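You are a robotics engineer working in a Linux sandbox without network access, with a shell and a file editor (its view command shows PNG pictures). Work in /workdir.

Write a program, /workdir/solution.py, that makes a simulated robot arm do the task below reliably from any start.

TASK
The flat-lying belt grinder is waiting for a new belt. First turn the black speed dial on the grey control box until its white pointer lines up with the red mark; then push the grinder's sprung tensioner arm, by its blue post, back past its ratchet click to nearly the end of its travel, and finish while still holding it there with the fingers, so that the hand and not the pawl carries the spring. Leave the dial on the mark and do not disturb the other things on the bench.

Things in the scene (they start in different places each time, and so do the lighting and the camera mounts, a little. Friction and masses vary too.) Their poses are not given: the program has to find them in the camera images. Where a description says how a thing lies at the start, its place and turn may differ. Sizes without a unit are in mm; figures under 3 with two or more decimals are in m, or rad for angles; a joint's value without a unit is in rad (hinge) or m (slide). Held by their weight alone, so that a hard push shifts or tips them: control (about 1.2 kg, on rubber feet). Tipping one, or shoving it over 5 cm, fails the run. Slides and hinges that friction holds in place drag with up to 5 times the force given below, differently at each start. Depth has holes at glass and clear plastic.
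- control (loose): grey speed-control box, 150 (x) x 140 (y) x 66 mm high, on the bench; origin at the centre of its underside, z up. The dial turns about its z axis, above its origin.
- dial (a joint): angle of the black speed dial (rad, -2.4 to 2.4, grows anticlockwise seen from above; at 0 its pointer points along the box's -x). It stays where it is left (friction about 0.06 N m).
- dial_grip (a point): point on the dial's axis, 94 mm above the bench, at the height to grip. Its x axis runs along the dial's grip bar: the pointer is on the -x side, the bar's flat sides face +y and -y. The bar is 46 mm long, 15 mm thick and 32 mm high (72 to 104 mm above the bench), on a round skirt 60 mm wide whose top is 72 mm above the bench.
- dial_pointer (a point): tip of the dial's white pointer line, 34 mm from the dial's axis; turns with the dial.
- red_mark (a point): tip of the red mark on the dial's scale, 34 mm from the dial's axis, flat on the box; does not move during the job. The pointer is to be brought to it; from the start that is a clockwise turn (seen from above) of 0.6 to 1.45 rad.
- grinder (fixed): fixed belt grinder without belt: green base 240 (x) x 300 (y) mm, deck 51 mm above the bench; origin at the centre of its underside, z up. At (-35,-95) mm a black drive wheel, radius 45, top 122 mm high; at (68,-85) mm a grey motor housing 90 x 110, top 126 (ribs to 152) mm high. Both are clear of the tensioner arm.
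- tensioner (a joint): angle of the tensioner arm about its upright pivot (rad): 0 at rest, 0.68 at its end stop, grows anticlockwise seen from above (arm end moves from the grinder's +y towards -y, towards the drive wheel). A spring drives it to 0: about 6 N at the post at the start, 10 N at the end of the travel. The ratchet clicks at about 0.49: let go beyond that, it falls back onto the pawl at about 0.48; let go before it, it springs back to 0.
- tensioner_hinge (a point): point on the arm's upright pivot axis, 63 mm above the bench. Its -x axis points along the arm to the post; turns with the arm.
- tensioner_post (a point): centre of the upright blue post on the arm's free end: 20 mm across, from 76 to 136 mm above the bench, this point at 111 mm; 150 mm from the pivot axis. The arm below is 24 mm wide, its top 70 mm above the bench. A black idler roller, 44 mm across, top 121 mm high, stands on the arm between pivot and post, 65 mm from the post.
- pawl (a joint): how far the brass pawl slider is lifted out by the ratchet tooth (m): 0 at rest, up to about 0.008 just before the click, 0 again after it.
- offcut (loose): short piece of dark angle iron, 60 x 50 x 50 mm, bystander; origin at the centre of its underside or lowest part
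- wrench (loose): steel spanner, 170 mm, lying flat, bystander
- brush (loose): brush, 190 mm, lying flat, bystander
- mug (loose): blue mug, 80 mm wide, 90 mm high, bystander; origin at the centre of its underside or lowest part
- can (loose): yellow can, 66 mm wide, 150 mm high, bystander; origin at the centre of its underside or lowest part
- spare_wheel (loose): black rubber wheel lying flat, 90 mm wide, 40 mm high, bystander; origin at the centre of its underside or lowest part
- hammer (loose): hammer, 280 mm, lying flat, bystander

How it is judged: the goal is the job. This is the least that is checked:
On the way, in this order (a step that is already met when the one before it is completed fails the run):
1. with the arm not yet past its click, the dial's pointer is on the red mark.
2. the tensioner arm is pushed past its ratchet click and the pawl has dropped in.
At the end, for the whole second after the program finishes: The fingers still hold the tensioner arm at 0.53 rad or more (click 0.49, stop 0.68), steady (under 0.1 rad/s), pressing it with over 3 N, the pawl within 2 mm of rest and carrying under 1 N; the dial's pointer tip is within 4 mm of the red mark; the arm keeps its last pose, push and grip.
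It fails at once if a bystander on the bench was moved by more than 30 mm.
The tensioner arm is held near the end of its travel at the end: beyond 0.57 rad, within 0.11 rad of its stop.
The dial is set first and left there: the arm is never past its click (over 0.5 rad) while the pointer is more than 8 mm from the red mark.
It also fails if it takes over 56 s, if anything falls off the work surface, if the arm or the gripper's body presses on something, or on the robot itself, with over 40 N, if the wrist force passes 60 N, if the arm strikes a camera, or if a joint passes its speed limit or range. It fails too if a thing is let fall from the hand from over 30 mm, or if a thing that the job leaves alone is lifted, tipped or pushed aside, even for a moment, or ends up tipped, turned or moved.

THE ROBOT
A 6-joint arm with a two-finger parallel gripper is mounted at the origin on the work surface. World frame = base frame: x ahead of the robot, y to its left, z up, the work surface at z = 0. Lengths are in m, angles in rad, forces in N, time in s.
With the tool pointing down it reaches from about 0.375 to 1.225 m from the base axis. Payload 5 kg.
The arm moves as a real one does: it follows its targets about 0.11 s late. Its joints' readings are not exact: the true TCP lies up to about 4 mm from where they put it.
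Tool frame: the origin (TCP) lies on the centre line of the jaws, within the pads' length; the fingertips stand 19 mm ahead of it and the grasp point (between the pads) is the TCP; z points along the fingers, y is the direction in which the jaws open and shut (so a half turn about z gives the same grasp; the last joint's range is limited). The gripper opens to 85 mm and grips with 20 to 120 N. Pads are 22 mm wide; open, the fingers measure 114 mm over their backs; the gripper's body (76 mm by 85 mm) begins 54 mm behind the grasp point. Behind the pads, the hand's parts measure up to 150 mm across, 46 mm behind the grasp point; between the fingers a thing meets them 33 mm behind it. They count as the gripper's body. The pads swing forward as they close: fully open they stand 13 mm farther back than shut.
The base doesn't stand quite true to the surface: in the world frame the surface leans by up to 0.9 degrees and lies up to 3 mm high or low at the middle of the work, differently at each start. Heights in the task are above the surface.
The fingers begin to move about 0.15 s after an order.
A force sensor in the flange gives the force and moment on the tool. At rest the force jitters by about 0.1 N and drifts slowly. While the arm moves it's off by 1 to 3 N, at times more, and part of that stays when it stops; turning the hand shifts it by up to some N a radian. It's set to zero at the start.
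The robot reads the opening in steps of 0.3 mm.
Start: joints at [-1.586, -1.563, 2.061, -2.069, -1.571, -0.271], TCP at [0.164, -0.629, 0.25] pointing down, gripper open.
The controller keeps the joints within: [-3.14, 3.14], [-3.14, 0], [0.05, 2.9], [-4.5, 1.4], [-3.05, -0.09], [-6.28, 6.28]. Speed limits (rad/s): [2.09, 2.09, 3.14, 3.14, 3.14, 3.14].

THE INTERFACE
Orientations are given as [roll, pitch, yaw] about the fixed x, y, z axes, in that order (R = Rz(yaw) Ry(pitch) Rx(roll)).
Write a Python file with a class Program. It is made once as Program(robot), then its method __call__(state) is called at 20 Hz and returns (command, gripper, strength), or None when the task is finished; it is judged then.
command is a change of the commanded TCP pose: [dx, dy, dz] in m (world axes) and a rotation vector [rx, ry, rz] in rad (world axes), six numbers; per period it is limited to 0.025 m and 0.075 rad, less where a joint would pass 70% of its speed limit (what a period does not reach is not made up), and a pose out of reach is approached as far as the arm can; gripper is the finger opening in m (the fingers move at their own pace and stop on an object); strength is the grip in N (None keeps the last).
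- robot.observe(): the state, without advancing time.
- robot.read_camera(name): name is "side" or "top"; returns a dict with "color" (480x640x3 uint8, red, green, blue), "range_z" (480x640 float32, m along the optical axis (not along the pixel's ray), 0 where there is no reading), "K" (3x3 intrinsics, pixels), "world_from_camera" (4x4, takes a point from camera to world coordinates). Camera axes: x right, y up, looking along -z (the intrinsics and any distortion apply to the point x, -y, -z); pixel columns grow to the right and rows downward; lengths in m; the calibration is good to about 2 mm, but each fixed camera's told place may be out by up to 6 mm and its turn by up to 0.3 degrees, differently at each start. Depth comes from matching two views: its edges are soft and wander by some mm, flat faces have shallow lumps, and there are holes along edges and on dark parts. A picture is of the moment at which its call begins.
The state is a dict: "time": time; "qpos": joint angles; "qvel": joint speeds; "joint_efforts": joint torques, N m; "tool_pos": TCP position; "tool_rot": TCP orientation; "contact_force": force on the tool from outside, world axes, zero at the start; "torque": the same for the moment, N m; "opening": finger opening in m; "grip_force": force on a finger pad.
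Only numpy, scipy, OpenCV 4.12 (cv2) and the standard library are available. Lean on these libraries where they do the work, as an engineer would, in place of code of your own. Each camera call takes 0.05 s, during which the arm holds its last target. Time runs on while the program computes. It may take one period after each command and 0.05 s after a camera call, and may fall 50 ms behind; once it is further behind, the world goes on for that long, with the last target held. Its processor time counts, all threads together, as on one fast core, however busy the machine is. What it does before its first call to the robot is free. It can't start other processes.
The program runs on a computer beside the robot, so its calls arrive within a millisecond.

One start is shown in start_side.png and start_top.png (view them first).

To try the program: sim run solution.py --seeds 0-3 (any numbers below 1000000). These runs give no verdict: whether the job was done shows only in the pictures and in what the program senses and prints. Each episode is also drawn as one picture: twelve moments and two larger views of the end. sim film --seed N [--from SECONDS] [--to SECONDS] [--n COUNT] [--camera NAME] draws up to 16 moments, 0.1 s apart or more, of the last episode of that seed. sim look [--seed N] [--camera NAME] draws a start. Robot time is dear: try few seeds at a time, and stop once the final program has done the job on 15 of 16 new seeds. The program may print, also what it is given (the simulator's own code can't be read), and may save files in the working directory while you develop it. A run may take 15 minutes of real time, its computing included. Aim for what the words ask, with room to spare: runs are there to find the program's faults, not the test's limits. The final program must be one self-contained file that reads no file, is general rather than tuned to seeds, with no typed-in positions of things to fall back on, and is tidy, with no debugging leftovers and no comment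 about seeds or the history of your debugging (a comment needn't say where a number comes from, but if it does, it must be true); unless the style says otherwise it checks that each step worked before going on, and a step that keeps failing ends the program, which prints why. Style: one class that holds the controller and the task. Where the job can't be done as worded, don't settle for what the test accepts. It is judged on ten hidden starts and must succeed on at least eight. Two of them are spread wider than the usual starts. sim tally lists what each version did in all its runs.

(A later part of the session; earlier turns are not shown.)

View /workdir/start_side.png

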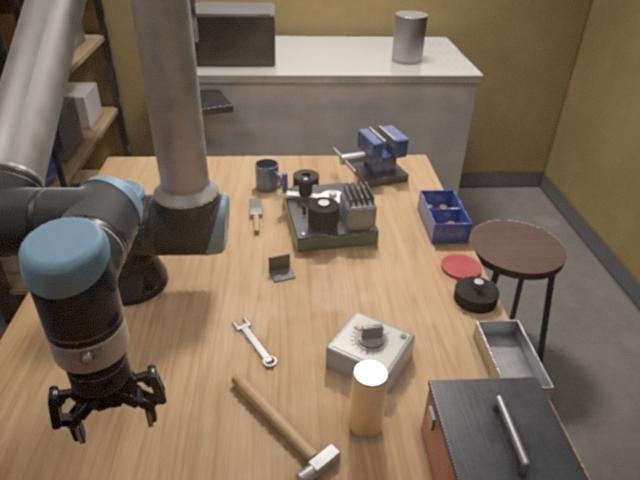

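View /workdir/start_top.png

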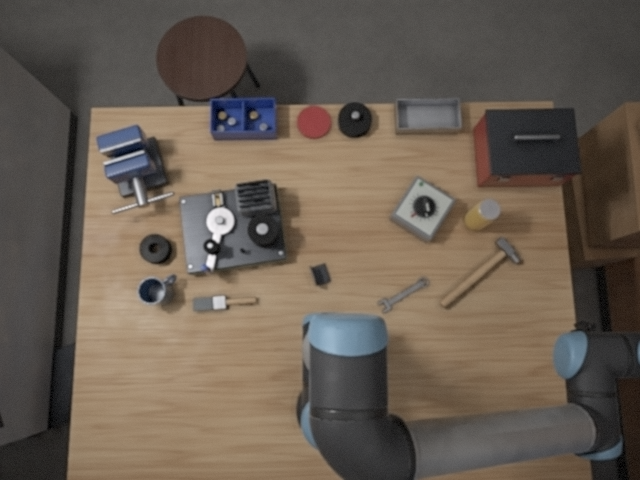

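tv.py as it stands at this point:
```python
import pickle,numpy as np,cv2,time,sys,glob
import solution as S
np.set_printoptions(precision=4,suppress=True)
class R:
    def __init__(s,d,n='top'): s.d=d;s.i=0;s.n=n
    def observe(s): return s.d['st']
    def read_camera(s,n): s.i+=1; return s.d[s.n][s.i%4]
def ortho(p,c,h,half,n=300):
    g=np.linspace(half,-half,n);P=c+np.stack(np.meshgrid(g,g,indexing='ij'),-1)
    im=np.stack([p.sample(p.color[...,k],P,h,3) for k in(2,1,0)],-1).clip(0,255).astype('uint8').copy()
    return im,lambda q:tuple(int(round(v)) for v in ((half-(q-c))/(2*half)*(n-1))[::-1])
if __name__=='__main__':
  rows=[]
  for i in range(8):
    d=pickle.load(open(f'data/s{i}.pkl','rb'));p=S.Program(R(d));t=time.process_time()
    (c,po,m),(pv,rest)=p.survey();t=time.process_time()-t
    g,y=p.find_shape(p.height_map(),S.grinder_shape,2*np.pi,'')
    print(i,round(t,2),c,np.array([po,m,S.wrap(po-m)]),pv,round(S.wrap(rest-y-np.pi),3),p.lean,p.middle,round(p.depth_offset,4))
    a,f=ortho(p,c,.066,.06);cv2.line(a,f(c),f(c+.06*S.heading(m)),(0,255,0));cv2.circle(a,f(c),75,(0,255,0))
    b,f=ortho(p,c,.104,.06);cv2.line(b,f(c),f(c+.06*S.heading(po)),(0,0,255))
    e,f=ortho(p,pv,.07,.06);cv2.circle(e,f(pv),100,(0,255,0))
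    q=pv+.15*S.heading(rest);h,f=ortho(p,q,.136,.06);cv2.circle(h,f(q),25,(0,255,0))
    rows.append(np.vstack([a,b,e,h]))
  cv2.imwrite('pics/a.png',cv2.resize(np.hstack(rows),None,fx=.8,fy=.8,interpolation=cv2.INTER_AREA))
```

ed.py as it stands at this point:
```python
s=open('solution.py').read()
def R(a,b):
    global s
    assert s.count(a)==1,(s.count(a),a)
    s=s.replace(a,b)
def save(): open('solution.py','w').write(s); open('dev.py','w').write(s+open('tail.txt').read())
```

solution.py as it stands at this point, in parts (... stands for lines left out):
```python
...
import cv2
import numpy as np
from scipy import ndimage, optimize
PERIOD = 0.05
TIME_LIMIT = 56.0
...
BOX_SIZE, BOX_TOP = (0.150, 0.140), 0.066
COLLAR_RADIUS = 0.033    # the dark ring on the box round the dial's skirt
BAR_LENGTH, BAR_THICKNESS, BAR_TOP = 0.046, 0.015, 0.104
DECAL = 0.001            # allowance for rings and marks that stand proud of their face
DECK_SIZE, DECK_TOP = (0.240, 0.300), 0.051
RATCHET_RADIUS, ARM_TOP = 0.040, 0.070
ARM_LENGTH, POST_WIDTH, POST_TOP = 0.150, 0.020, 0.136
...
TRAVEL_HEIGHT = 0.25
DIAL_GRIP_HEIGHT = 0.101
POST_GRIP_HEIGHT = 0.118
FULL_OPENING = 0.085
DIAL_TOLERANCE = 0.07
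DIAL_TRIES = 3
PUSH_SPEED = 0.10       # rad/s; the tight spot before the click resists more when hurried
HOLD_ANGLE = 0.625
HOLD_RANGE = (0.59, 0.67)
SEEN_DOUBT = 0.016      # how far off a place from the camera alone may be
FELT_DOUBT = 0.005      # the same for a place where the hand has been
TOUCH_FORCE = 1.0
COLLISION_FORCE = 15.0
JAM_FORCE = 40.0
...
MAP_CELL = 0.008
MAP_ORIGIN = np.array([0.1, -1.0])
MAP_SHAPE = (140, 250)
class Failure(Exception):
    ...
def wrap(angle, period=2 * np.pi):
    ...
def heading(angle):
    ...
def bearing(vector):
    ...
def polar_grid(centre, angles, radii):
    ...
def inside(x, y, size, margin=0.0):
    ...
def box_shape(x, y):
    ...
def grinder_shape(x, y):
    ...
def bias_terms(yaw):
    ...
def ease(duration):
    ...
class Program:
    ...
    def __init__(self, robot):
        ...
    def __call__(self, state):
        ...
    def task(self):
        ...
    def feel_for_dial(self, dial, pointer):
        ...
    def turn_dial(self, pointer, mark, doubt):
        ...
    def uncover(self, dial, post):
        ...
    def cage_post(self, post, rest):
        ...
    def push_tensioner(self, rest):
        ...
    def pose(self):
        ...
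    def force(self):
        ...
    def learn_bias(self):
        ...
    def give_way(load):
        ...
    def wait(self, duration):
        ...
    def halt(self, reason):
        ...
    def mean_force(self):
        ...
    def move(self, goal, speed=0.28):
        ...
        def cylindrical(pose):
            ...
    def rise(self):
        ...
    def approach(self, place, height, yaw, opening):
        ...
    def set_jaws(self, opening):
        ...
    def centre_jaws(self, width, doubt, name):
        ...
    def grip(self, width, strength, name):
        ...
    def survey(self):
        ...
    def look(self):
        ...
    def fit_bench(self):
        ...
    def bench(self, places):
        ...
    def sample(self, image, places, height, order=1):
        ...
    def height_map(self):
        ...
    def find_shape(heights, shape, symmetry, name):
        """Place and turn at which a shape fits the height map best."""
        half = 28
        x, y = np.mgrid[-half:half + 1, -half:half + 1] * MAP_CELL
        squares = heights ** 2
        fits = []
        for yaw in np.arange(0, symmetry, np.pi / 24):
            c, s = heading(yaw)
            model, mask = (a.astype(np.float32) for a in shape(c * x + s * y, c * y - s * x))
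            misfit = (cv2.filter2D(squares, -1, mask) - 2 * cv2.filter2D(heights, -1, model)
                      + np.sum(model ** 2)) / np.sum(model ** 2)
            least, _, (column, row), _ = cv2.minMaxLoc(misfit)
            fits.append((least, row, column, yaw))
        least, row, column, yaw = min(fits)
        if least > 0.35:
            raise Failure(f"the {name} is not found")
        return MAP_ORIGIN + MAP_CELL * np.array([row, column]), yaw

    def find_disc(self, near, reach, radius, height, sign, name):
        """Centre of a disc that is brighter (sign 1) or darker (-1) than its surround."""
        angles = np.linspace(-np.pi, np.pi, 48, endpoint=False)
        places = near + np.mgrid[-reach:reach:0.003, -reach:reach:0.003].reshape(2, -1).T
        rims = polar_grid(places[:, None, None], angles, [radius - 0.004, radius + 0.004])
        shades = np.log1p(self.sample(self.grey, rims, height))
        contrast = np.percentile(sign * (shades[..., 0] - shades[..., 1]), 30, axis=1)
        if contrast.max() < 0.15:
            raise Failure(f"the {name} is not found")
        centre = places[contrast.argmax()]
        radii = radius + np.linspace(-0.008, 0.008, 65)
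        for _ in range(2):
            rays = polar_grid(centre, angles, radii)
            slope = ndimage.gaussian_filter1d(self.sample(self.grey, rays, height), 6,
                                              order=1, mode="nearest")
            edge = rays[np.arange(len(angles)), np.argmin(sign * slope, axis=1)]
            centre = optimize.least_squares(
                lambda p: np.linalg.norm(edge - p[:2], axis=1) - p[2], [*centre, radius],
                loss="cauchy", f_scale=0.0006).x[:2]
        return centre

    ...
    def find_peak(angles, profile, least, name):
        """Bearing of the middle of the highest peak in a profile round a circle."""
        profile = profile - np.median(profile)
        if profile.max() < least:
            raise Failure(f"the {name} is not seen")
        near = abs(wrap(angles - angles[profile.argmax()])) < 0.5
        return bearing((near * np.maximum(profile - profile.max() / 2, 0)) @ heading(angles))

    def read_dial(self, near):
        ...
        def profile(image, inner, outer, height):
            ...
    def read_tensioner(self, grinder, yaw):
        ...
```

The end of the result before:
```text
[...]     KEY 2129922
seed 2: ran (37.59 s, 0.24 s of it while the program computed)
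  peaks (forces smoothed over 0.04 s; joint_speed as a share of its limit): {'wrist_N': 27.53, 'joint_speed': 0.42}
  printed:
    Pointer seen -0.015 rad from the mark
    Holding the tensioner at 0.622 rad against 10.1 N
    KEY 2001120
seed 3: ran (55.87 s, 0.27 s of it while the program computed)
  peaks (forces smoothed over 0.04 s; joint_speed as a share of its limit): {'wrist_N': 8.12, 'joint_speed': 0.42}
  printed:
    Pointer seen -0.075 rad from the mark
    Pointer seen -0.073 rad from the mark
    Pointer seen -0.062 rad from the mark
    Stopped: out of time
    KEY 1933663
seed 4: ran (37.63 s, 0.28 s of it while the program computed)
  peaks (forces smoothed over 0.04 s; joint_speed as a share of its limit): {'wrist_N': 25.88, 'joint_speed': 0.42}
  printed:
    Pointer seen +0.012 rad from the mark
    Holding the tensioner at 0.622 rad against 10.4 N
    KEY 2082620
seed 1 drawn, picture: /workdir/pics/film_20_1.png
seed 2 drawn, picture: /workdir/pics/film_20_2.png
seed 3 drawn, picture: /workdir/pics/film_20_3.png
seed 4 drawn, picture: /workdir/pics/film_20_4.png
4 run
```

```bash
cd /workdir; cp data/r{2129922,2001120,1933663,2082620}.pkl keep/; cat > t3.py <<'E'
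from tv import *
import copy
from scipy import optimize
rows=[]
for fn in sorted(glob.glob('keep/r*.pkl')):
    d=pickle.load(open(fn,'rb'));L=d['log']
    ends=[L[i][0] for i in range(len(L)-1) if L[i][3]=='turn_dial/wait' and L[i+1][3]!=L[i][3]]
    p=S.Program(R(dict(top=d['fr'][:4],st=L[0][0])));(c,po,m0),_=p.survey()
    for j,(n,r) in enumerate(d['ev'][1:]):
        p.robot=R(dict(top=d['fr'][n-4:n]));p.look();c,po,m=p.read_dial(c);y=ends[j]['tool_rot'][2]+np.pi
        al=np.linspace(.003,.019,9);ac=np.linspace(-.007,.007,57)
        G=p.sample(p.grey,c+al[:,None,None]*S.heading(y)+ac[None,:,None]*S.heading(y+np.pi/2),.105,3)
        W=np.maximum(G-(G.max(1)+G.min(1))[:,None]/2,0);o=W@ac/W.sum(1)
        print(fn,'ptr,mark,mark0',S.wrap(np.array([po,m,m0])-y),'slope,off',np.polyfit(al,o,1))
        if j==0:
            a,f=ortho(p,c,.067,.06,380);cv2.line(a,f(c),f(c+.06*S.heading(y)),(0,255,0));cv2.circle(a,f(c),104,(0,255,0))
            b,f=ortho(p,c,.105,.06,380);cv2.line(b,f(c),f(c+.06*S.heading(y)),(0,0,255))
            rows.append(np.vstack([a,b]))
cv2.imwrite('pics/a.png',np.hstack(rows[:5]))
E
python3 t3.py
```

View /workdir/pics/a.png

```text
keep/r1933663.pkl ptr,mark,mark0 [-0.079  -0.004  -0.0001] slope,off [ 0.0263 -0.0016]
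keep/r1933663.pkl ptr,mark,mark0 [-0.0611  0.0118  0.0039] slope,off [ 0.0339 -0.0015]
keep/r1933663.pkl ptr,mark,mark0 [-0.0651 -0.0032 -0.008 ] slope,off [ 0.0225 -0.0013]
keep/r2001120.pkl ptr,mark,mark0 [-0.0181 -0.0036 -0.0001] slope,off [ 0.0129 -0.0005]
keep/r2082620.pkl ptr,mark,mark0 [ 0.008  -0.0043 -0.0002] slope,off [ 0.0059 -0.    ]
keep/r2108683.pkl ptr,mark,mark0 [-0.0053  0.0129  0.0017] slope,off [ 0.0125 -0.0002]
keep/r2129922.pkl ptr,mark,mark0 [-0.0137  0.0004 -0.0002] slope,off [ 0.0103 -0.0004]
```

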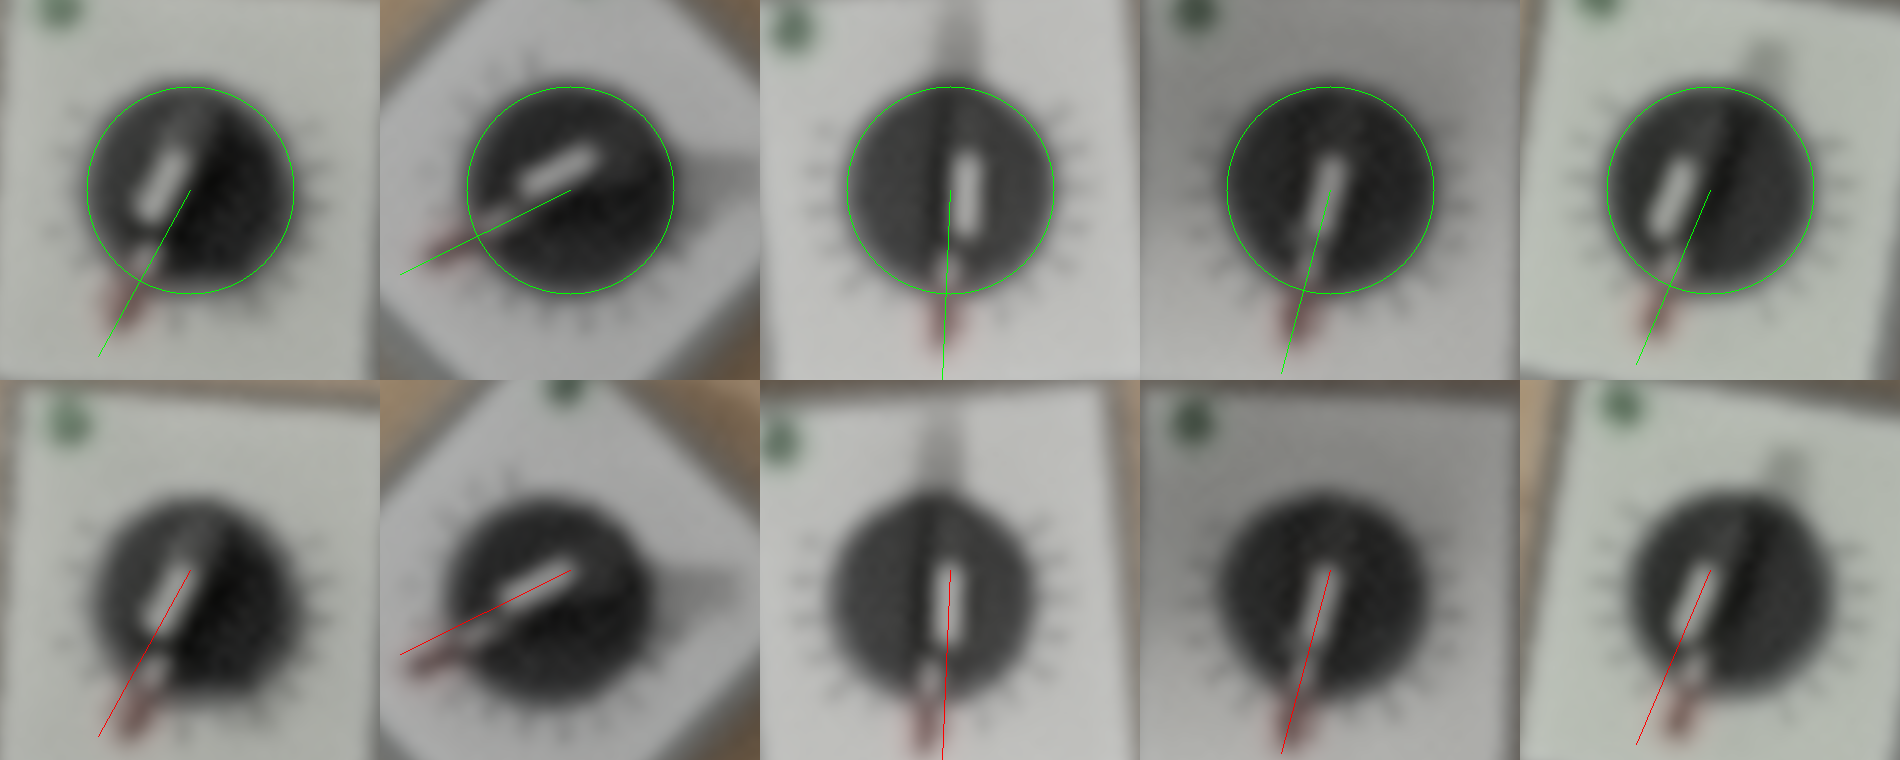

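```bash
cd /workdir; python3 - <<'E'
from ed import R,save
R('''        return centre, pointer, mark
''','''        return centre, self.trace_pointer(centre, pointer), mark

    def trace_pointer(self, centre, rough):
        """Direction of the white line itself, which an error in the centre does not skew."""
        along, across = np.linspace(0.003, 0.019, 9), np.linspace(-0.007, 0.007, 57)
        strip = (centre + along[:, None, None] * heading(rough)
                 + across[:, None] * heading(rough + np.pi / 2))
        shades = self.sample(self.grey, strip, BAR_TOP + DECAL, order=3)
        level = (shades.max(axis=1) + shades.min(axis=1)) / 2
        weights = np.maximum(shades - level[:, None], 1e-6)
        return rough + np.polyfit(along, weights @ across / weights.sum(axis=1), 1)[0]
''')
R('DIAL_TRIES = 3','DIAL_TRIES = 2')
R('DIAL_TOLERANCE = 0.07','DIAL_TOLERANCE = 0.08')
R('NaN where nothing is seen','0 where nothing is seen')
save()
E
python3 t3.py; python3 tv.py | cut -c1-70; sim run dev.py --seeds 3,5,6,7,8,9
```

```text
keep/r1933663.pkl ptr,mark,mark0 [ 0.0251 -0.004  -0.0001] slope,off [ 0.0263 -0.0016]
keep/r1933663.pkl ptr,mark,mark0 [0.0253 0.0118 0.0039] slope,off [ 0.0339 -0.0015]
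keep/r1933663.pkl ptr,mark,mark0 [ 0.0168 -0.0032 -0.008 ] slope,off [ 0.0225 -0.0013]
keep/r2001120.pkl ptr,mark,mark0 [ 0.0116 -0.0036 -0.0001] slope,off [ 0.0129 -0.0005]
keep/r2082620.pkl ptr,mark,mark0 [ 0.0063 -0.0043 -0.0002] slope,off [ 0.0059 -0.    ]
keep/r2108683.pkl ptr,mark,mark0 [0.0122 0.0129 0.0017] slope,off [ 0.0125 -0.0002]
keep/r2129922.pkl ptr,mark,mark0 [ 0.0092  0.0004 -0.0002] slope,off [ 0.0103 -0.0004]
0 0.41 [ 0.569  -0.0669] [-2.3705  2.8848  1.0279] [0.5368 0.2846] -0.
1 0.41 [0.5274 0.3086] [-2.7888  2.7403  0.7541] [ 0.6069 -0.0922] -0.
2 0.42 [ 0.6253 -0.2402] [3.1188 2.0351 1.0838] [0.5094 0.2503] -0.341
3 0.43 [0.6229 0.1134] [-2.6586  2.6399  0.9847] [ 0.5777 -0.1829] -0.
4 0.44 [ 0.5901 -0.2006] [-2.351   3.1008  0.8313] [0.6199 0.1842] -0.
5 0.46 [ 0.5499 -0.2737] [3.075  2.2155 0.8595] [0.5399 0.1429] -0.345
6 0.44 [0.6778 0.1433] [-2.6176  2.4376  1.228 ] [ 0.5622 -0.1323] -0.
7 0.44 [0.5147 0.2292] [-2.1276  3.0268  1.1288] [ 0.6539 -0.0988] -0.
seed 3: ran (39.11 s, 0.31 s of it while the program computed)
  peaks (forces smoothed over 0.04 s; joint_speed as a share of its limit): {'wrist_N': 25.57, 'joint_speed': 0.42}
  printed:
    Pointer seen +0.010 rad from the mark
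    Holding the tensioner at 0.621 rad against 10.3 N
    KEY 1933663
seed 5: ran (37.86 s, 0.31 s of it while the program computed)
  peaks (forces smoothed over 0.04 s; joint_speed as a share of its limit): {'wrist_N': 26.21, 'joint_speed': 0.42}
  printed:
    Pointer seen +0.003 rad from the mark
    Holding the tensioner at 0.622 rad against 10.2 N
    KEY 2033465
seed 6: ran (40.66 s, 0.31 s of it while the program computed)
  peaks (forces smoothed over 0.04 s; joint_speed as a share of its limit): {'wrist_N': 27.86, 'joint_speed': 0.42}
  printed:
    Pointer seen +0.031 rad from the mark
    Holding the tensioner at 0.620 rad against 10.7 N
    KEY 2472507
seed 7: ran (40.63 s, 0.28 s of it while the program computed)
  peaks (forces smoothed over 0.04 s; joint_speed as a share of its limit): {'wrist_N': 26.63, 'joint_speed': 0.47}
  printed:
    Pointer seen -0.012 rad from the mark
    Holding the tensioner at 0.621 rad against 10.3 N
    KEY 1785379
seed 8: ran (38.87 s, 0.27 s of it while the program computed)
  peaks (forces smoothed over 0.04 s; joint_speed as a share of its limit): {'wrist_N': 26.72, 'joint_speed': 0.42}
  printed:
    Pointer seen +0.018 rad from the mark
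    Holding the tensioner at 0.622 rad against 10.1 N
    KEY 2332953
seed 9: ran (39.58 s, 0.23 s of it while the program computed)
  peaks (forces smoothed over 0.04 s; joint_speed as a share of its limit): {'wrist_N': 26.01, 'joint_speed': 0.43}
  printed:
    Pointer seen -0.006 rad from the mark
    Holding the tensioner at 0.622 rad against 9.8 N
    KEY 2196244
seed 3 drawn, picture: /workdir/pics/film_26_3.png
seed 5 drawn, picture: /workdir/pics/film_26_5.png
seed 6 drawn, picture: /workdir/pics/film_26_6.png
seed 7 drawn, picture: /workdir/pics/film_26_7.png
seed 8 drawn, picture: /workdir/pics/film_26_8.png
seed 9 drawn, picture: /workdir/pics/film_26_9.png
6 run
```

```bash
cd /workdir; cat > t4.py <<'E'
from tv import *
import re
src=open('solution.py').read()
src=src.replace("        if least > 0.35:","        M.append((name[:5],round(least,2)))\n        if least > 0.35:").replace("        if contrast.max() <","        M.append((name[:5],round(float(contrast.max()),2)))\n        if contrast.max() <").replace("        if profile.max() < least","        M.append((name[:5],round(float(profile.max()),2)))\n        if profile.max() < least")
S.M=[];exec(src,S.__dict__)
ims=[]
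for k in sys.argv[1:]:
    d=pickle.load(open(f'data/r{k}.pkl','rb'));L=d['log'];S.M.clear()
    p=S.Program(R(dict(top=d['fr'][:4],st=L[0][0])));(c,po,m0),(pv,rest)=p.survey();M=list(S.M)
    H=p.height_map();g,gy=p.find_shape(H,S.grinder_shape,2*np.pi,'');i,j=((c-S.MAP_ORIGIN)/S.MAP_CELL).astype(int);H[i-13:i+14,j-13:j+14]=0
    try:p.find_shape(H,S.box_shape,np.pi,'2nd')
    except S.Failure: pass
    P=[l[0] for l in L if l[3].startswith('push')]
    y=np.array([s['tool_rot'][2] for s in P]);y=S.wrap(y-y[0]);F=np.array([s['contact_force'][:2] for s in P]);T=np.array([s['torque'][2] for s in P])
    t=(F*S.heading(rest+y-np.pi/2)).sum(1);r=(F*S.heading(rest+y)).sum(1);w=(y>.22)&(y<.42)
    co=np.linalg.lstsq(np.c_[t,r,y,y*0+1][w],T[w],rcond=None)[0]
    print(k,M,S.M[-1],'pivot-g',pv-g)
    print('   lever mm',co[:2]*1e3,'box shift',(d['ev'][-1][1][0]-c)*1e3,'mark turn',round(S.wrap(d['ev'][-1][1][2]-m0),3),'felt-seen',(P[0]['tool_pos'][:2]-pv-.15*S.heading(rest))*1e3,'end',P[-1]['opening'],round(P[-1]['grip_force']))
    e=d['end'];Tm=e['world_from_camera'];q=(P[-1]['tool_pos']+[.06,0,-.02]-Tm[:3,3])@Tm[:3,:3]*[1,-1,-1];q=e['K']@q
    ims.append(cv2.resize(cv2.getRectSubPix(e['color'],(120,100),tuple(q[:2]/q[2]))[...,::-1],None,fx=4,fy=4,interpolation=cv2.INTER_CUBIC))
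cv2.imwrite('pics/a.png',np.vstack([np.hstack(ims[i:i+3]) for i in range(0,len(ims),3)]))
E
python3 t4.py 2129922 2001120 1933663 2082620 2033465 2472507 1785379 2332953 2196244
```

View /workdir/pics/a.png

View /workdir/pics/film_26_5.png

```text
2129922 [('contr', 0.09), ('grind', 0.08), ('dial', 0.69), ('red m', 0.09), ('point', 92.8), ('tensi', 0.7), ('blue ', 37.52)] ('2nd', 0.34) pivot-g [0.0189 0.0358]
   lever mm [3.3128 6.5012] box shift [-0.0934  0.0389] mark turn 0.001 felt-seen [ 2.6863 -8.2263] end 0.019312 32
2001120 [('contr', 0.07), ('grind', 0.09), ('dial', 0.75), ('red m', 0.07), ('point', 78.72), ('tensi', 0.73), ('blue ', 33.95)] ('2nd', 0.37) pivot-g [0.0254 0.0263]
   lever mm [-0.4951  7.1239] box shift [-0.1256 -0.1175] mark turn -0.004 felt-seen [-9.6632 -0.8695] end 0.019312 32
1933663 [('contr', 0.1), ('grind', 0.09), ('dial', 0.61), ('red m', 0.08), ('point', 78.25), ('tensi', 0.7), ('blue ', 27.95)] ('2nd', 0.35) pivot-g [0.0217 0.0251]
   lever mm [2.1443 2.0322] box shift [ 0.3462 -0.4849] mark turn -0.007 felt-seen [-3.572   8.1465] end 0.019312 32
2082620 [('contr', 0.09), ('grind', 0.08), ('dial', 0.64), ('red m', 0.09), ('point', 75.66), ('tensi', 0.75), ('blue ', 37.25)] ('2nd', 0.35) pivot-g [0.0159 0.0322]
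   lever mm [-2.3018  9.1284] box shift [-0.2205  0.3678] mark turn -0.004 felt-seen [5.9946 3.3736] end 0.019312 32
2033465 [('contr', 0.08), ('grind', 0.08), ('dial', 0.73), ('red m', 0.09), ('point', 100.44), ('tensi', 0.73), ('blue ', 39.27)] ('2nd', 0.33) pivot-g [0.0159 0.0309]
   lever mm [-2.3336  7.3958] box shift [-0.429   0.0011] mark turn -0.01 felt-seen [ 2.5256 -0.0594] end 0.019312 32
2472507 [('contr', 0.09), ('grind', 0.1), ('dial', 0.57), ('red m', 0.08), ('point', 70.92), ('tensi', 0.71), ('blue ', 24.09)] ('2nd', 0.35) pivot-g [0.0142 0.0277]
   lever mm [1.7129 4.3166] box shift [-0.3311 -0.0528] mark turn -0.003 felt-seen [-0.3274  5.4825] end 0.019312 32
1785379 [('contr', 0.1), ('grind', 0.09), ('dial', 0.65), ('red m', 0.09), ('point', 79.25), ('tensi', 0.76), ('blue ', 37.09)] ('2nd', 0.36) pivot-g [0.0259 0.0212]
   lever mm [0.7908 4.2466] box shift [-0.068   0.1198] mark turn 0.028 felt-seen [-1.7134  3.983 ] end 0.019312 31
2332953 [('contr', 0.08), ('grind', 0.09), ('dial', 0.63), ('red m', 0.09), ('point', 94.56), ('tensi', 0.8), ('blue ', 28.69)] ('2nd', 0.36) pivot-g [0.018 0.034]
   lever mm [-2.2632  4.8404] box shift [0.4968 0.4771] mark turn 0.008 felt-seen [0.495 4.243] end 0.019312 32
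2196244 [('contr', 0.08), ('grind', 0.1), ('dial', 0.65), ('red m', 0.07), ('point', 96.09), ('tensi', 0.75), ('blue ', 32.76)] ('2nd', 0.35) pivot-g [0.0174 0.0343]
   lever mm [3.3505 6.8412] box shift [0.1873 0.0368] mark turn -0.003 felt-seen [-9.9022  0.9511] end 0.019312 32
```

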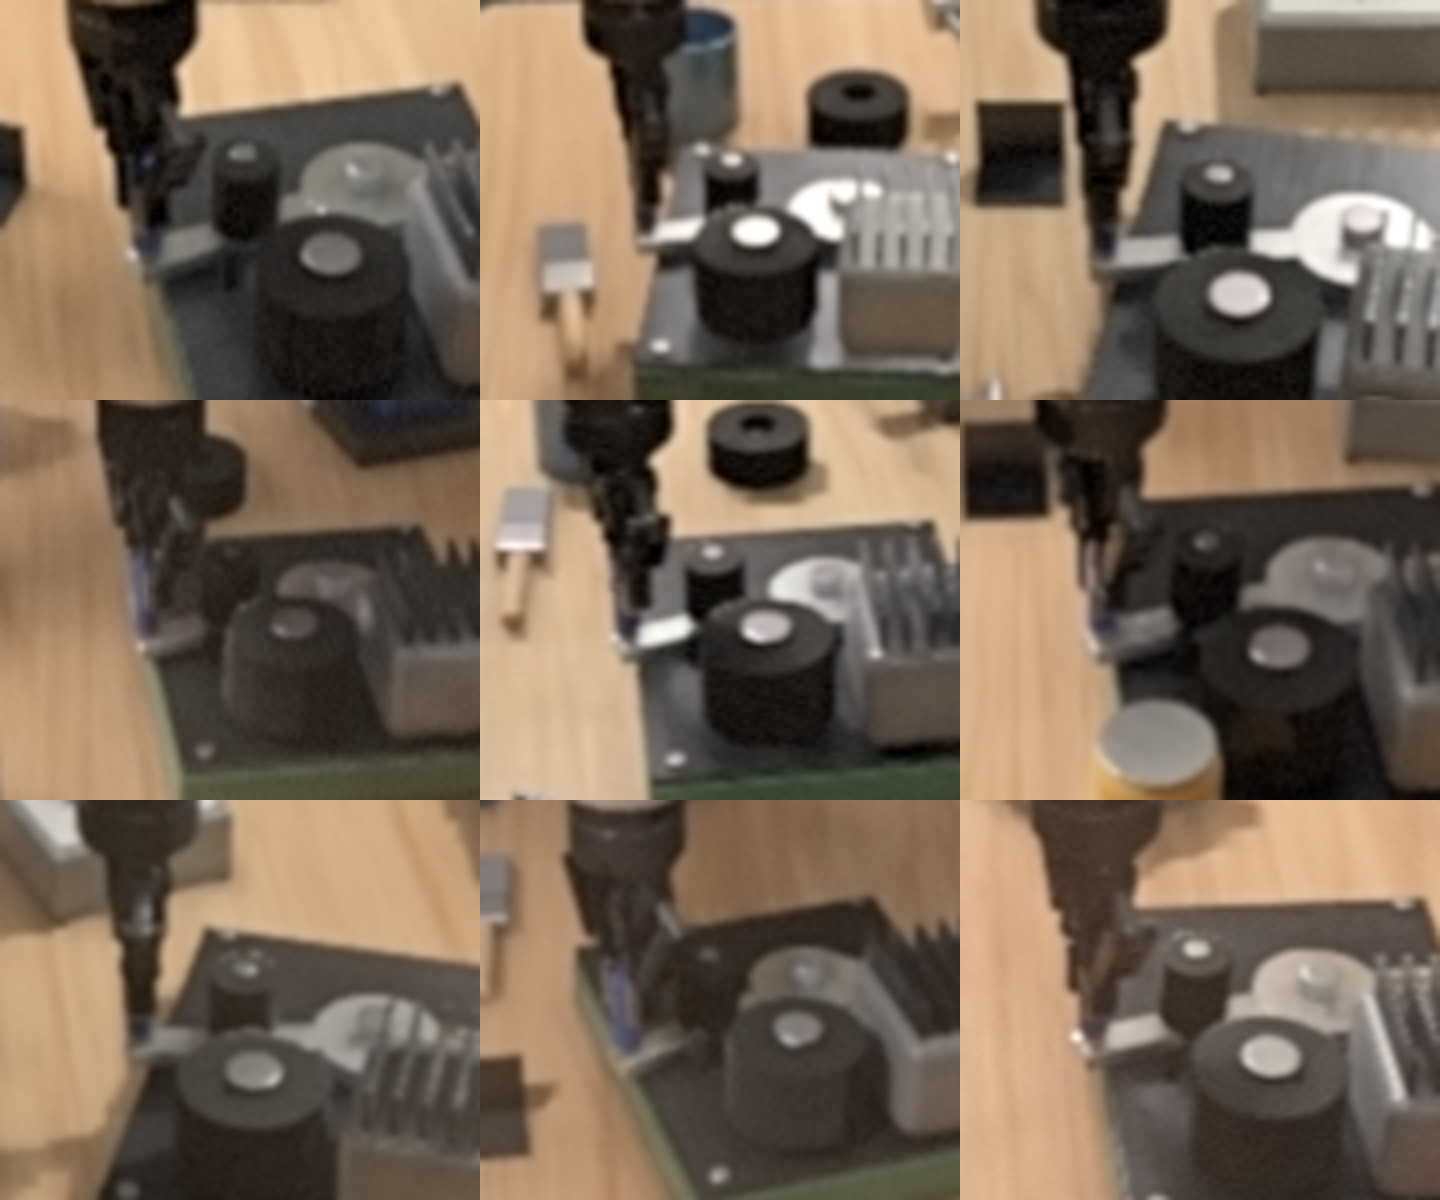

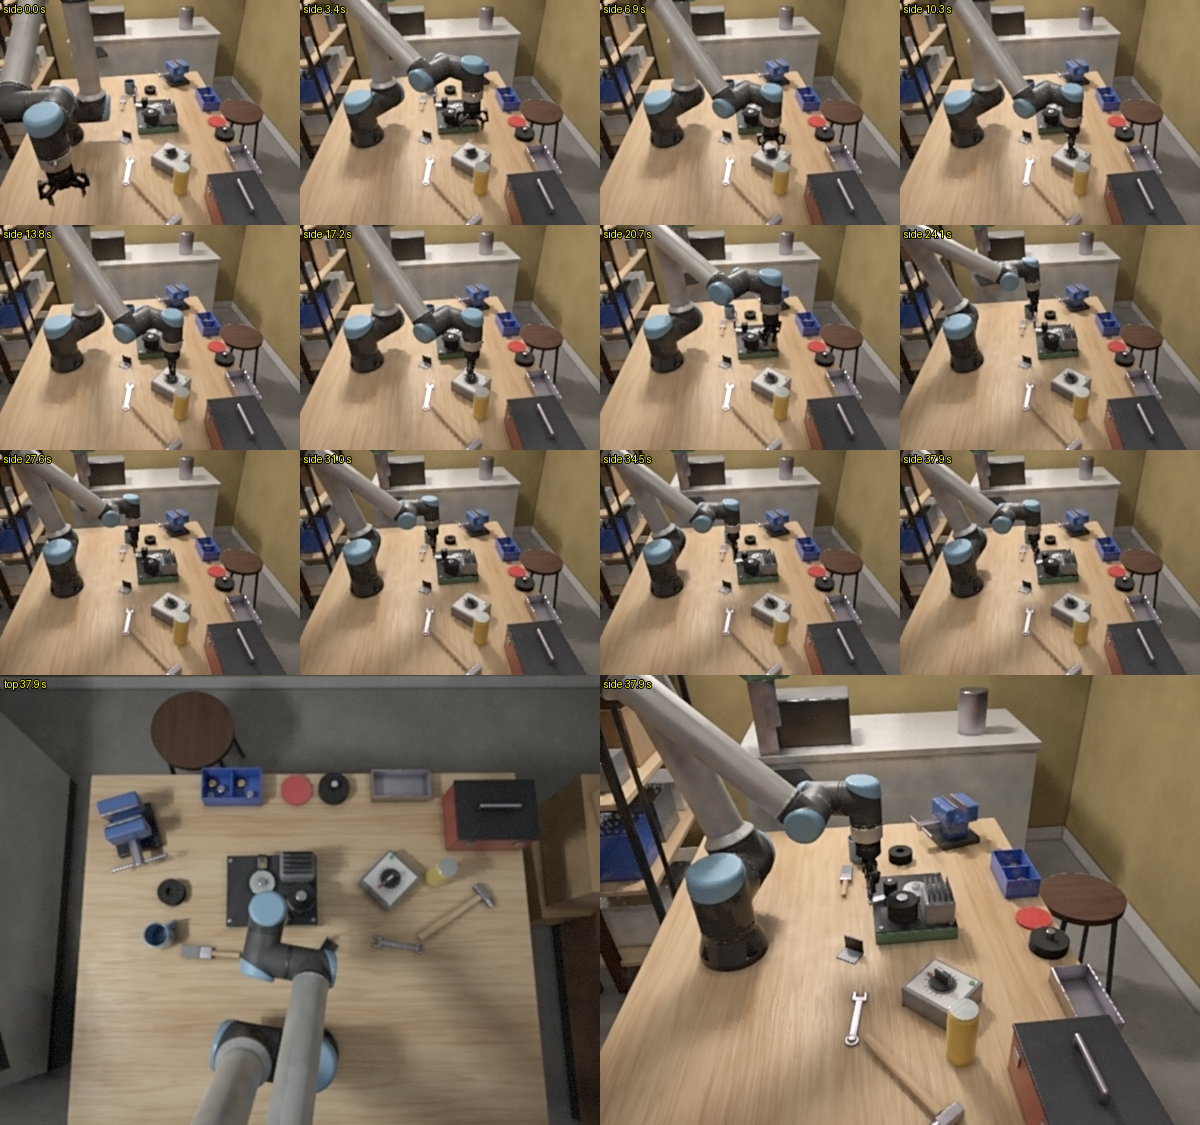

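```bash
cd /workdir; python3 - <<'E'
from ed import R,save
R('0.04, "red mark"','0.025, "red mark"')
R('least > 0.35','least > 0.28')
R('SEEN_DOUBT = 0.016','SEEN_DOUBT = 0.018')
R('FELT_DOUBT = 0.005      # the same for a place where the hand has been','FELT_DOUBT = 0.011      # the same once touch has shown the camera\'s offset')
R('POST_WIDTH, SEEN_DOUBT','POST_WIDTH, FELT_DOUBT')
R('TOUCH_FORCE = 1.0','TOUCH_FORCE = 1.3')
R('''"""Step of one period that yields to a load beyond the sensor's error in motion."""''','''"""Step of one period that yields to a load beyond the sensor's error in motion.

        The gain is low because the contacts are stiff and the arm follows late.
        """''')
save()
E
sim run solution.py --seeds 100-107 | grep -v drawn
```

```text
seed 100: ran (36.45 s, 0.3 s of it while the program computed)
  peaks (forces smoothed over 0.04 s; joint_speed as a share of its limit): {'wrist_N': 27.52, 'joint_speed': 0.5}
  printed:
    Pointer seen +0.016 rad from the mark
    Holding the tensioner at 0.621 rad against 10.6 N
seed 101: ran (39.53 s, 0.28 s of it while the program computed)
  peaks (forces smoothed over 0.04 s; joint_speed as a share of its limit): {'wrist_N': 27.18, 'joint_speed': 0.42}
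  printed:
    Pointer seen +0.009 rad from the mark
    Holding the tensioner at 0.622 rad against 10.3 N
seed 102: ran (38.32 s, 0.32 s of it while the program computed)
  peaks (forces smoothed over 0.04 s; joint_speed as a share of its limit): {'wrist_N': 26.47, 'joint_speed': 0.42}
  printed:
    Pointer seen -0.012 rad from the mark
    Holding the tensioner at 0.621 rad against 11.2 N
seed 103: ran (39.26 s, 0.31 s of it while the program computed)
  peaks (forces smoothed over 0.04 s; joint_speed as a share of its limit): {'wrist_N': 28.07, 'joint_speed': 0.42}
  printed:
    Pointer seen +0.012 rad from the mark
    Holding the tensioner at 0.620 rad against 10.3 N
seed 104: ran (37.94 s, 0.29 s of it while the program computed)
  peaks (forces smoothed over 0.04 s; joint_speed as a share of its limit): {'wrist_N': 26.14, 'joint_speed': 0.42}
  printed:
    Pointer seen +0.013 rad from the mark
    Holding the tensioner at 0.621 rad against 11.2 N
seed 105: ran (37.08 s, 0.33 s of it while the program computed)
  peaks (forces smoothed over 0.04 s; joint_speed as a share of its limit): {'wrist_N': 26.71, 'joint_speed': 0.42}
  printed:
    Pointer seen -0.014 rad from the mark
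    Holding the tensioner at 0.622 rad against 9.7 N
seed 106: ran (39.03 s, 0.38 s of it while the program computed)
  peaks (forces smoothed over 0.04 s; joint_speed as a share of its limit): {'wrist_N': 27.48, 'joint_speed': 0.42}
  printed:
    Pointer seen +0.011 rad from the mark
    Holding the tensioner at 0.621 rad against 10.8 N
seed 107: ran (36.71 s, 0.36 s of it while the program computed)
  peaks (forces smoothed over 0.04 s; joint_speed as a share of its limit): {'wrist_N': 26.09, 'joint_speed': 0.42}
  printed:
    Pointer seen -0.021 rad from the mark
    Holding the tensioner at 0.622 rad against 10.3 N
8 run
```

```bash
cd /workdir; sim run solution.py --seeds 108-115 | grep -v drawn; python3 - <<'E'
import cv2,glob,numpy as np
I=[cv2.resize(cv2.imread(glob.glob(f'pics/film_*_{s}.png')[0])[760:1000,110:510],None,fx=1.25,fy=1.25,interpolation=cv2.INTER_CUBIC) for s in range(100,116)]
cv2.imwrite('pics/a.png',np.vstack([np.hstack(I[i:i+4]) for i in range(0,16,4)]))
E
sim tally; sed -n 1,215p solution.py
```

View /workdir/pics/a.png

```text
seed 108: ran (37.82 s, 0.27 s of it while the program computed)
  peaks (forces smoothed over 0.04 s; joint_speed as a share of its limit): {'wrist_N': 27.11, 'joint_speed': 0.53}
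  printed:
    Pointer seen -0.036 rad from the mark
    Holding the tensioner at 0.621 rad against 10.1 N
seed 109: ran (37.78 s, 0.28 s of it while the program computed)
  peaks (forces smoothed over 0.04 s; joint_speed as a share of its limit): {'wrist_N': 25.28, 'joint_speed': 0.42}
  printed:
    Pointer seen +0.025 rad from the mark
    Holding the tensioner at 0.620 rad against 10.4 N
seed 110: ran (37.67 s, 0.27 s of it while the program computed)
  peaks (forces smoothed over 0.04 s; joint_speed as a share of its limit): {'wrist_N': 27.4, 'joint_speed': 0.42}
  printed:
    Pointer seen +0.016 rad from the mark
    Holding the tensioner at 0.621 rad against 9.9 N
seed 111: ran (36.18 s, 0.28 s of it while the program computed)
  peaks (forces smoothed over 0.04 s; joint_speed as a share of its limit): {'wrist_N': 27.57, 'joint_speed': 0.42}
  printed:
    Pointer seen +0.018 rad from the mark
    Holding the tensioner at 0.622 rad against 10.2 N
seed 112: ran (39.49 s, 0.29 s of it while the program computed)
  peaks (forces smoothed over 0.04 s; joint_speed as a share of its limit): {'wrist_N': 27.73, 'joint_speed': 0.42}
  printed:
    Pointer seen +0.004 rad from the mark
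    Holding the tensioner at 0.622 rad against 10.0 N
seed 113: ran (38.06 s, 0.31 s of it while the program computed)
  peaks (forces smoothed over 0.04 s; joint_speed as a share of its limit): {'wrist_N': 25.1, 'joint_speed': 0.42}
  printed:
    Pointer seen +0.018 rad from the mark
    Holding the tensioner at 0.621 rad against 10.6 N
seed 114: ran (37.77 s, 0.37 s of it while the program computed)
  peaks (forces smoothed over 0.04 s; joint_speed as a share of its limit): {'wrist_N': 27.09, 'joint_speed': 0.42}
  printed:
    Pointer seen +0.014 rad from the mark
    Holding the tensioner at 0.620 rad against 10.4 N
seed 115: ran (40.39 s, 0.29 s of it while the program computed)
  peaks (forces smoothed over 0.04 s; joint_speed as a share of its limit): {'wrist_N': 27.83, 'joint_speed': 0.42}
  printed:
    Pointer seen -0.033 rad from the mark
    Holding the tensioner at 0.620 rad against 10.1 N
8 run
version 1, cap.py: 8 runs, on seeds 0-7; peak wrist force 0 N, highest fall 0 mm, largest shift of a thing to be left alone 0 mm
version 2, dev.py: 1 runs, on seeds 0; peak wrist force 11 N, highest fall 0 mm, largest shift of a thing to be left alone 0 mm
version 3, dev.py: 1 runs, on seeds 0; peak wrist force 50 N, highest fall 0 mm, largest shift of a thing to be left alone 0 mm
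version 4, dev.py: 3 runs, on seeds 0-2; peak wrist force 40 N, highest fall 0 mm, largest shift of a thing to be left alone 0 mm
version 5, exp.py: 1 runs, on seeds 0; peak wrist force 23 N, highest fall 0 mm, largest shift of a thing to be left alone 0 mm
version 6, exp.py: 2 runs, on seeds 0,2; peak wrist force 32 N, highest fall 0 mm, largest shift of a thing to be left alone 0 mm
version 7, dev.py: 4 runs, on seeds 1-4; peak wrist force 28 N, highest fall 0 mm, largest shift of a thing to be left alone 0 mm
version 8, dev.py: 6 runs, on seeds 3,5-9; peak wrist force 28 N, highest fall 0 mm, largest shift of a thing to be left alone 0 mm
version 9, solution.py as it stands: 16 runs, on seeds 100-115; peak wrist force 28 N, highest fall 0 mm, largest shift of a thing to be left alone 0 mm
"""Set the grinder's speed dial to its red mark, then push back and hold the tensioner.

Depth from the top camera finds the control box and the grinder roughly, its colour
picture gives the dial, mark, pivot and post, and touch removes the camera's offset.
"""
import cv2
import numpy as np
from scipy import ndimage, optimize

PERIOD = 0.05
TIME_LIMIT = 56.0

# Sizes of the things; heights are above the bench.
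BOX_SIZE, BOX_TOP = (0.150, 0.140), 0.066
COLLAR_RADIUS = 0.033    # the dark ring on the box round the dial's skirt
BAR_LENGTH, BAR_THICKNESS, BAR_TOP = 0.046, 0.015, 0.104
DECAL = 0.001            # allowance for rings and marks that stand proud of their face
DECK_SIZE, DECK_TOP = (0.240, 0.300), 0.051
RATCHET_RADIUS, ARM_TOP = 0.040, 0.070
ARM_LENGTH, POST_WIDTH, POST_TOP = 0.150, 0.020, 0.136

# The plan.
TRAVEL_HEIGHT = 0.25
DIAL_GRIP_HEIGHT = 0.101
POST_GRIP_HEIGHT = 0.118
FULL_OPENING = 0.085
DIAL_TOLERANCE = 0.08
DIAL_TRIES = 2
PUSH_SPEED = 0.10       # rad/s; the tight spot before the click resists more when hurried
HOLD_ANGLE = 0.625
HOLD_RANGE = (0.59, 0.67)
SEEN_DOUBT = 0.018      # how far off a place from the camera alone may be
FELT_DOUBT = 0.011      # the same once touch has shown the camera's offset
TOUCH_FORCE = 1.3
COLLISION_FORCE = 15.0
JAM_FORCE = 40.0

# The height map covers the arm's reach.
MAP_CELL = 0.008
MAP_ORIGIN = np.array([0.1, -1.0])
MAP_SHAPE = (140, 250)


class Failure(Exception):
    """A step did not work."""


def wrap(angle, period=2 * np.pi):
    return (angle + period / 2) % period - period / 2


def heading(angle):
    return np.stack([np.cos(angle), np.sin(angle)], axis=-1)


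def bearing(vector):
    return np.arctan2(vector[1], vector[0])


def polar_grid(centre, angles, radii):
    """Points about a centre, indexed [angle, radius]."""
    return centre + heading(angles)[:, None] * np.asarray(radii)[None, :, None]


def inside(x, y, size, margin=0.0):
    return (abs(x) < size[0] / 2 + margin) & (abs(y) < size[1] / 2 + margin)


def box_shape(x, y):
    """Heights of the control box in its own frame, and where they apply."""
    height = np.select([np.hypot(x, y) < BAR_THICKNESS, inside(x, y, BOX_SIZE)],
                       [BAR_TOP, BOX_TOP])
    return height, inside(x, y, BOX_SIZE, 0.025)


def grinder_shape(x, y):
    """Heights of the grinder's fixed parts in its own frame, and where they apply."""
    motor = inside(x - 0.068, y + 0.085, (0.090, 0.110))
    wheel = np.hypot(x + 0.035, y + 0.095) < 0.045
    height = np.select([motor, wheel, inside(x, y, DECK_SIZE)], [0.140, 0.122, DECK_TOP])
    return height, inside(x, y, DECK_SIZE, 0.025)


def bias_terms(yaw):
    """The force sensor's bias has a part fixed in the world and one that turns with the hand."""
    c, s = heading(yaw)
    return np.array([[1, 0, 0, c, -s], [0, 1, 0, s, c], [0, 0, 1, 0, 0]])


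def ease(duration):
    """Share of a smooth move that is done after each period."""
    steps = max(int(np.ceil(duration / PERIOD)), 4)
    t = np.arange(1, steps + 1) / steps
    return t * t * (3 - 2 * t)


class Program:
    """Controller and task. Steps are generators that yield once per period."""

    def __init__(self, robot):
        self.robot = robot
        self.state = robot.observe()
        self.target = self.pose          # x, y, z, yaw; the tool always points down
        self.sent = self.pose
        self.opening = FULL_OPENING
        self.strength = 20.0
        self.force_bias = np.zeros(5)
        self.bias_weight = 0.01 * np.eye(5)
        self.steps = self.task()

    def __call__(self, state):
        self.state = state
        try:
            if state["time"] > TIME_LIMIT - 1.5:
                raise Failure("out of time")
            next(self.steps)
        except StopIteration:
            return None
        except Failure as reason:
            print(f"Stopped: {reason}")
            return None
        dx, dy, dz, dyaw = self.target - self.sent
        self.sent = self.target.copy()
        return np.array([dx, dy, dz, 0.0, 0.0, wrap(dyaw)]), self.opening, self.strength

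    # ---------------------------------------------------------------- task

    def task(self):
        (dial, pointer, mark), (pivot, rest) = self.survey()
        post = pivot + ARM_LENGTH * heading(rest)
        yield from self.feel_for_dial(dial, pointer)
        for attempt in range(DIAL_TRIES):
            if attempt:
                yield from self.approach(felt, DIAL_GRIP_HEIGHT, pointer, 0.045)
            felt = yield from self.turn_dial(pointer, mark, FELT_DOUBT if attempt else SEEN_DOUBT)
            yield from self.uncover(dial, post)
            dial, pointer, mark = self.read_dial(dial)
            error = wrap(pointer - mark)
            print(f"Pointer seen {error:+.3f} rad from the mark")
            if abs(error) < DIAL_TOLERANCE:
                break
        else:
            raise Failure("the pointer does not come to the red mark")
        yield from self.cage_post(post + felt - dial, rest)
        yield from self.push_tensioner(rest)

    def feel_for_dial(self, dial, pointer):
        """Centre the hand on the bar's length, then turn the jaws to its flat sides."""
        yield from self.approach(dial, DIAL_GRIP_HEIGHT, pointer + np.pi / 2, FULL_OPENING)
        yield from self.centre_jaws(BAR_LENGTH, SEEN_DOUBT, "dial")
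        yield from self.set_jaws(FULL_OPENING)
        yield from self.move(self.target + [0, 0, 0, np.pi / 2])

    def turn_dial(self, pointer, mark, doubt):
        """Turn the bar from one bearing to the other; return where the hand felt it."""
        yield from self.centre_jaws(BAR_THICKNESS, doubt, "dial")
        zero = yield from self.mean_force()
        yield from self.grip(BAR_THICKNESS, 60.0, "dial")
        start, turn = self.target[3], wrap(mark - pointer)
        for share in ease(0.5 + 2.0 * abs(turn)):
            self.target[3] = start + share * turn
            load = self.force - zero
            if np.linalg.norm(load) > 25.0:
                yield from self.halt("the dial binds")
            self.target[:2] += self.give_way(load[:2])
            yield
        yield from self.wait(0.4)
        if abs(self.state["opening"] - BAR_THICKNESS) > 0.004:
            raise Failure("the dial slipped in the fingers")
        felt = self.pose[:2]
        self.strength = 20.0
        yield from self.set_jaws(0.045)
        yield from self.rise()
        return felt

    def uncover(self, dial, post):
        """Swing towards the grinder until the top camera has a clear view of the dial."""
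        side = np.sign(bearing(post) - bearing(dial))
        scale = polar_grid(dial, np.linspace(-np.pi, np.pi, 36), np.linspace(0.01, 0.08, 8))
        for swing in (0.55, 0.75, 0.95):
            place = np.linalg.norm(post) * heading(bearing(dial) + side * swing)
            yield from self.move([*place, TRAVEL_HEIGHT, self.target[3]])
            self.look()
            heights = self.sample(self.cloud[..., 2], scale, BOX_TOP, order=0)
            if np.mean(heights < 0.2) > 0.9 and not np.any(heights > 0.2):
                return
        raise Failure("the dial stays hidden from the camera")

    def cage_post(self, post, rest):
        """Stand the pads either side of the post, facing along its path.

        The post is left free to slide on the pads, so that a small error in the arc
        cannot strain the stiff arm against the pivot.
        """
        yield from self.approach(post, POST_GRIP_HEIGHT, rest, 0.060)
        yield from self.centre_jaws(POST_WIDTH, FELT_DOUBT, "post")
        self.strength = 80.0
        yield from self.set_jaws(POST_WIDTH + 0.003)

    def push_tensioner(self, rest):
        """Push the post along its arc past the click, grip it and check the hold."""
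        pivot = self.target[:2] - ARM_LENGTH * heading(rest)
        radius, height, yaw = ARM_LENGTH, POST_GRIP_HEIGHT, self.target[3]
        zero = yield from self.mean_force()
        for angle in np.linspace(0, HOLD_ANGLE, round(HOLD_ANGLE / PUSH_SPEED / PERIOD)):
            outward = heading(rest + angle)
            load = self.force - zero
            if np.linalg.norm(load) > JAM_FORCE:
                yield from self.halt(f"the tensioner jams at {angle:.2f} rad")
            radius += self.give_way(load[:2] @ outward)
            height += self.give_way(load[2])
            place = pivot + radius * outward
            self.target = np.array([*place, self.bench(place) + height, yaw + angle])
            yield
        yield from self.grip(POST_WIDTH, 30.0, "post")
```

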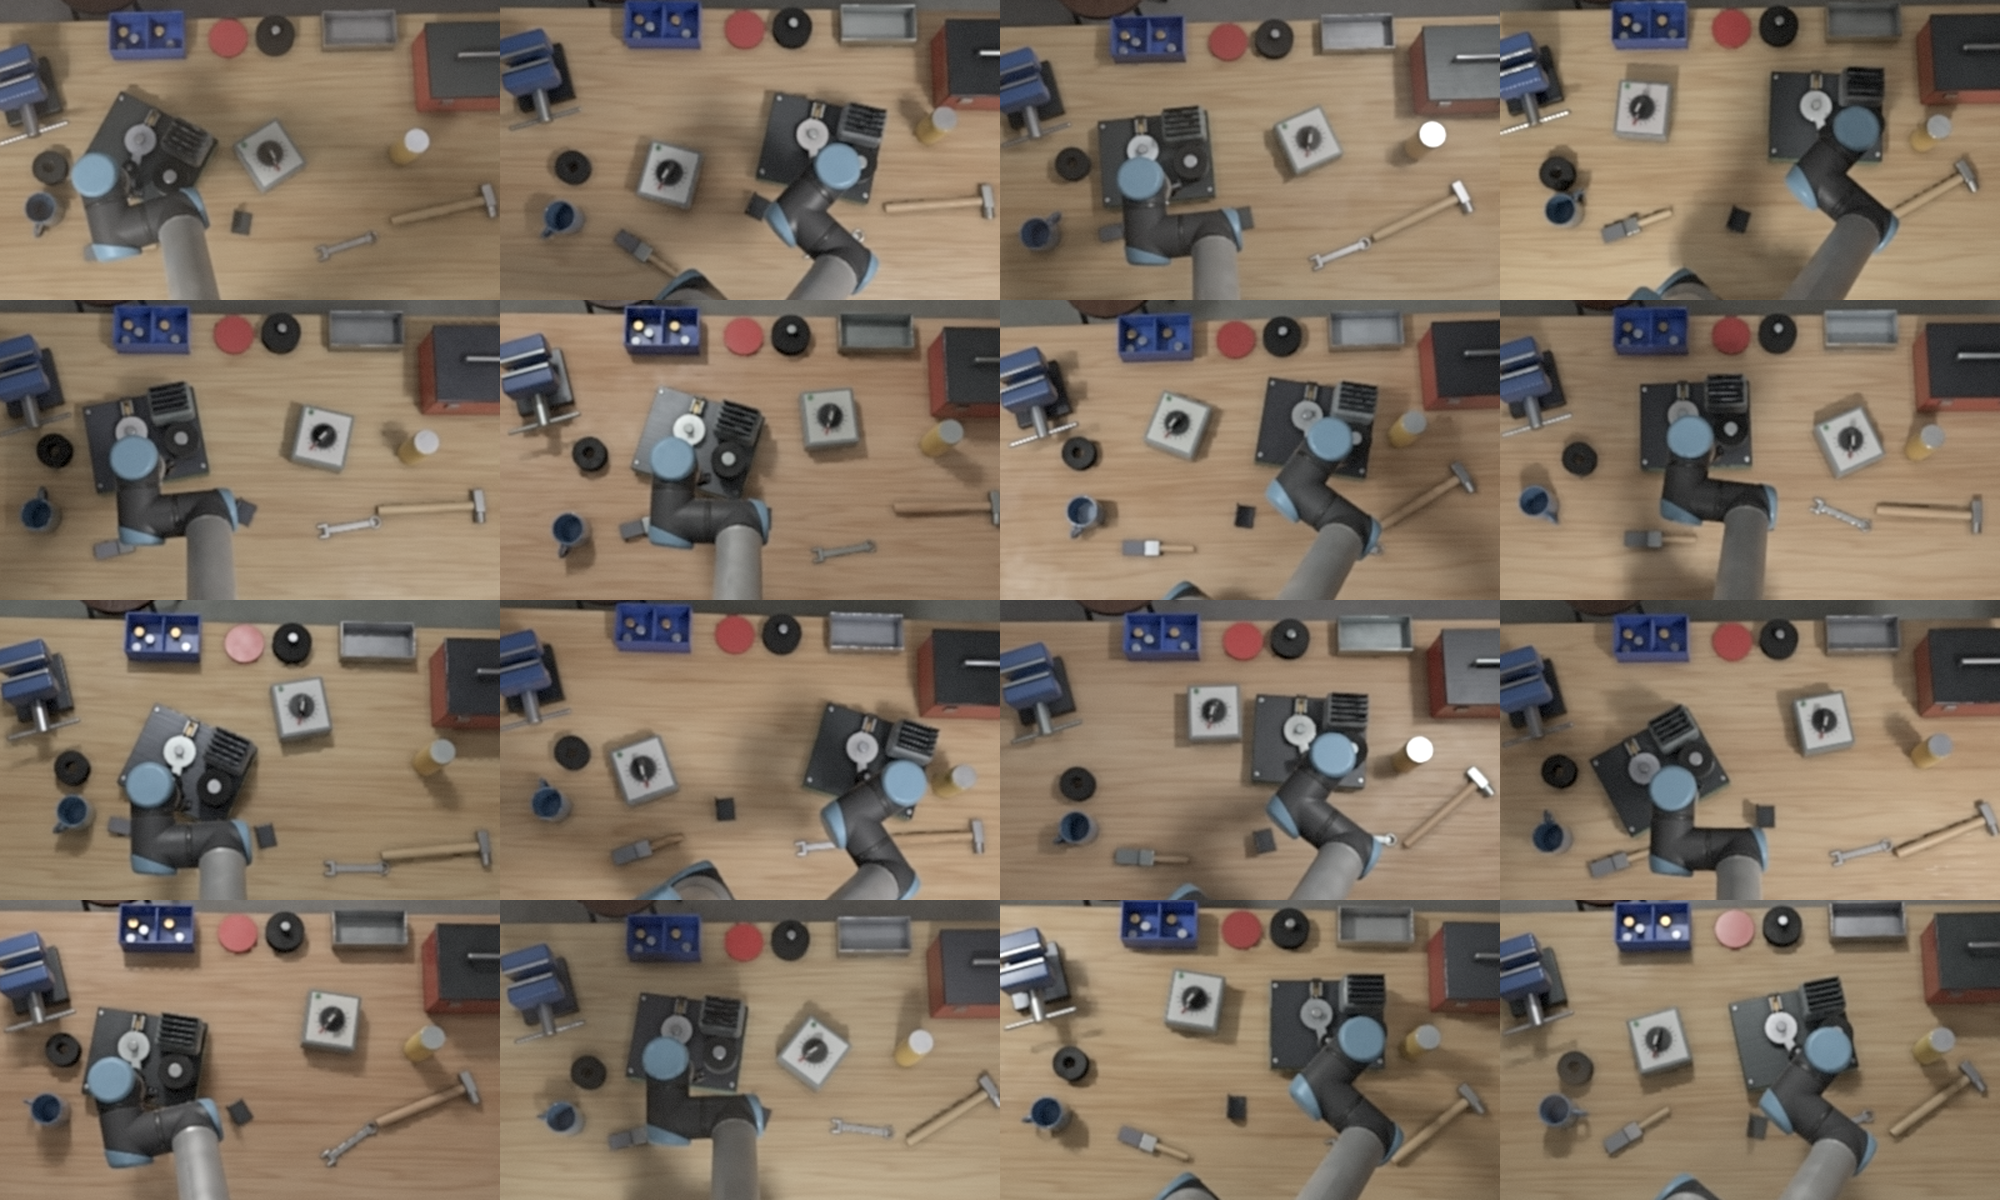

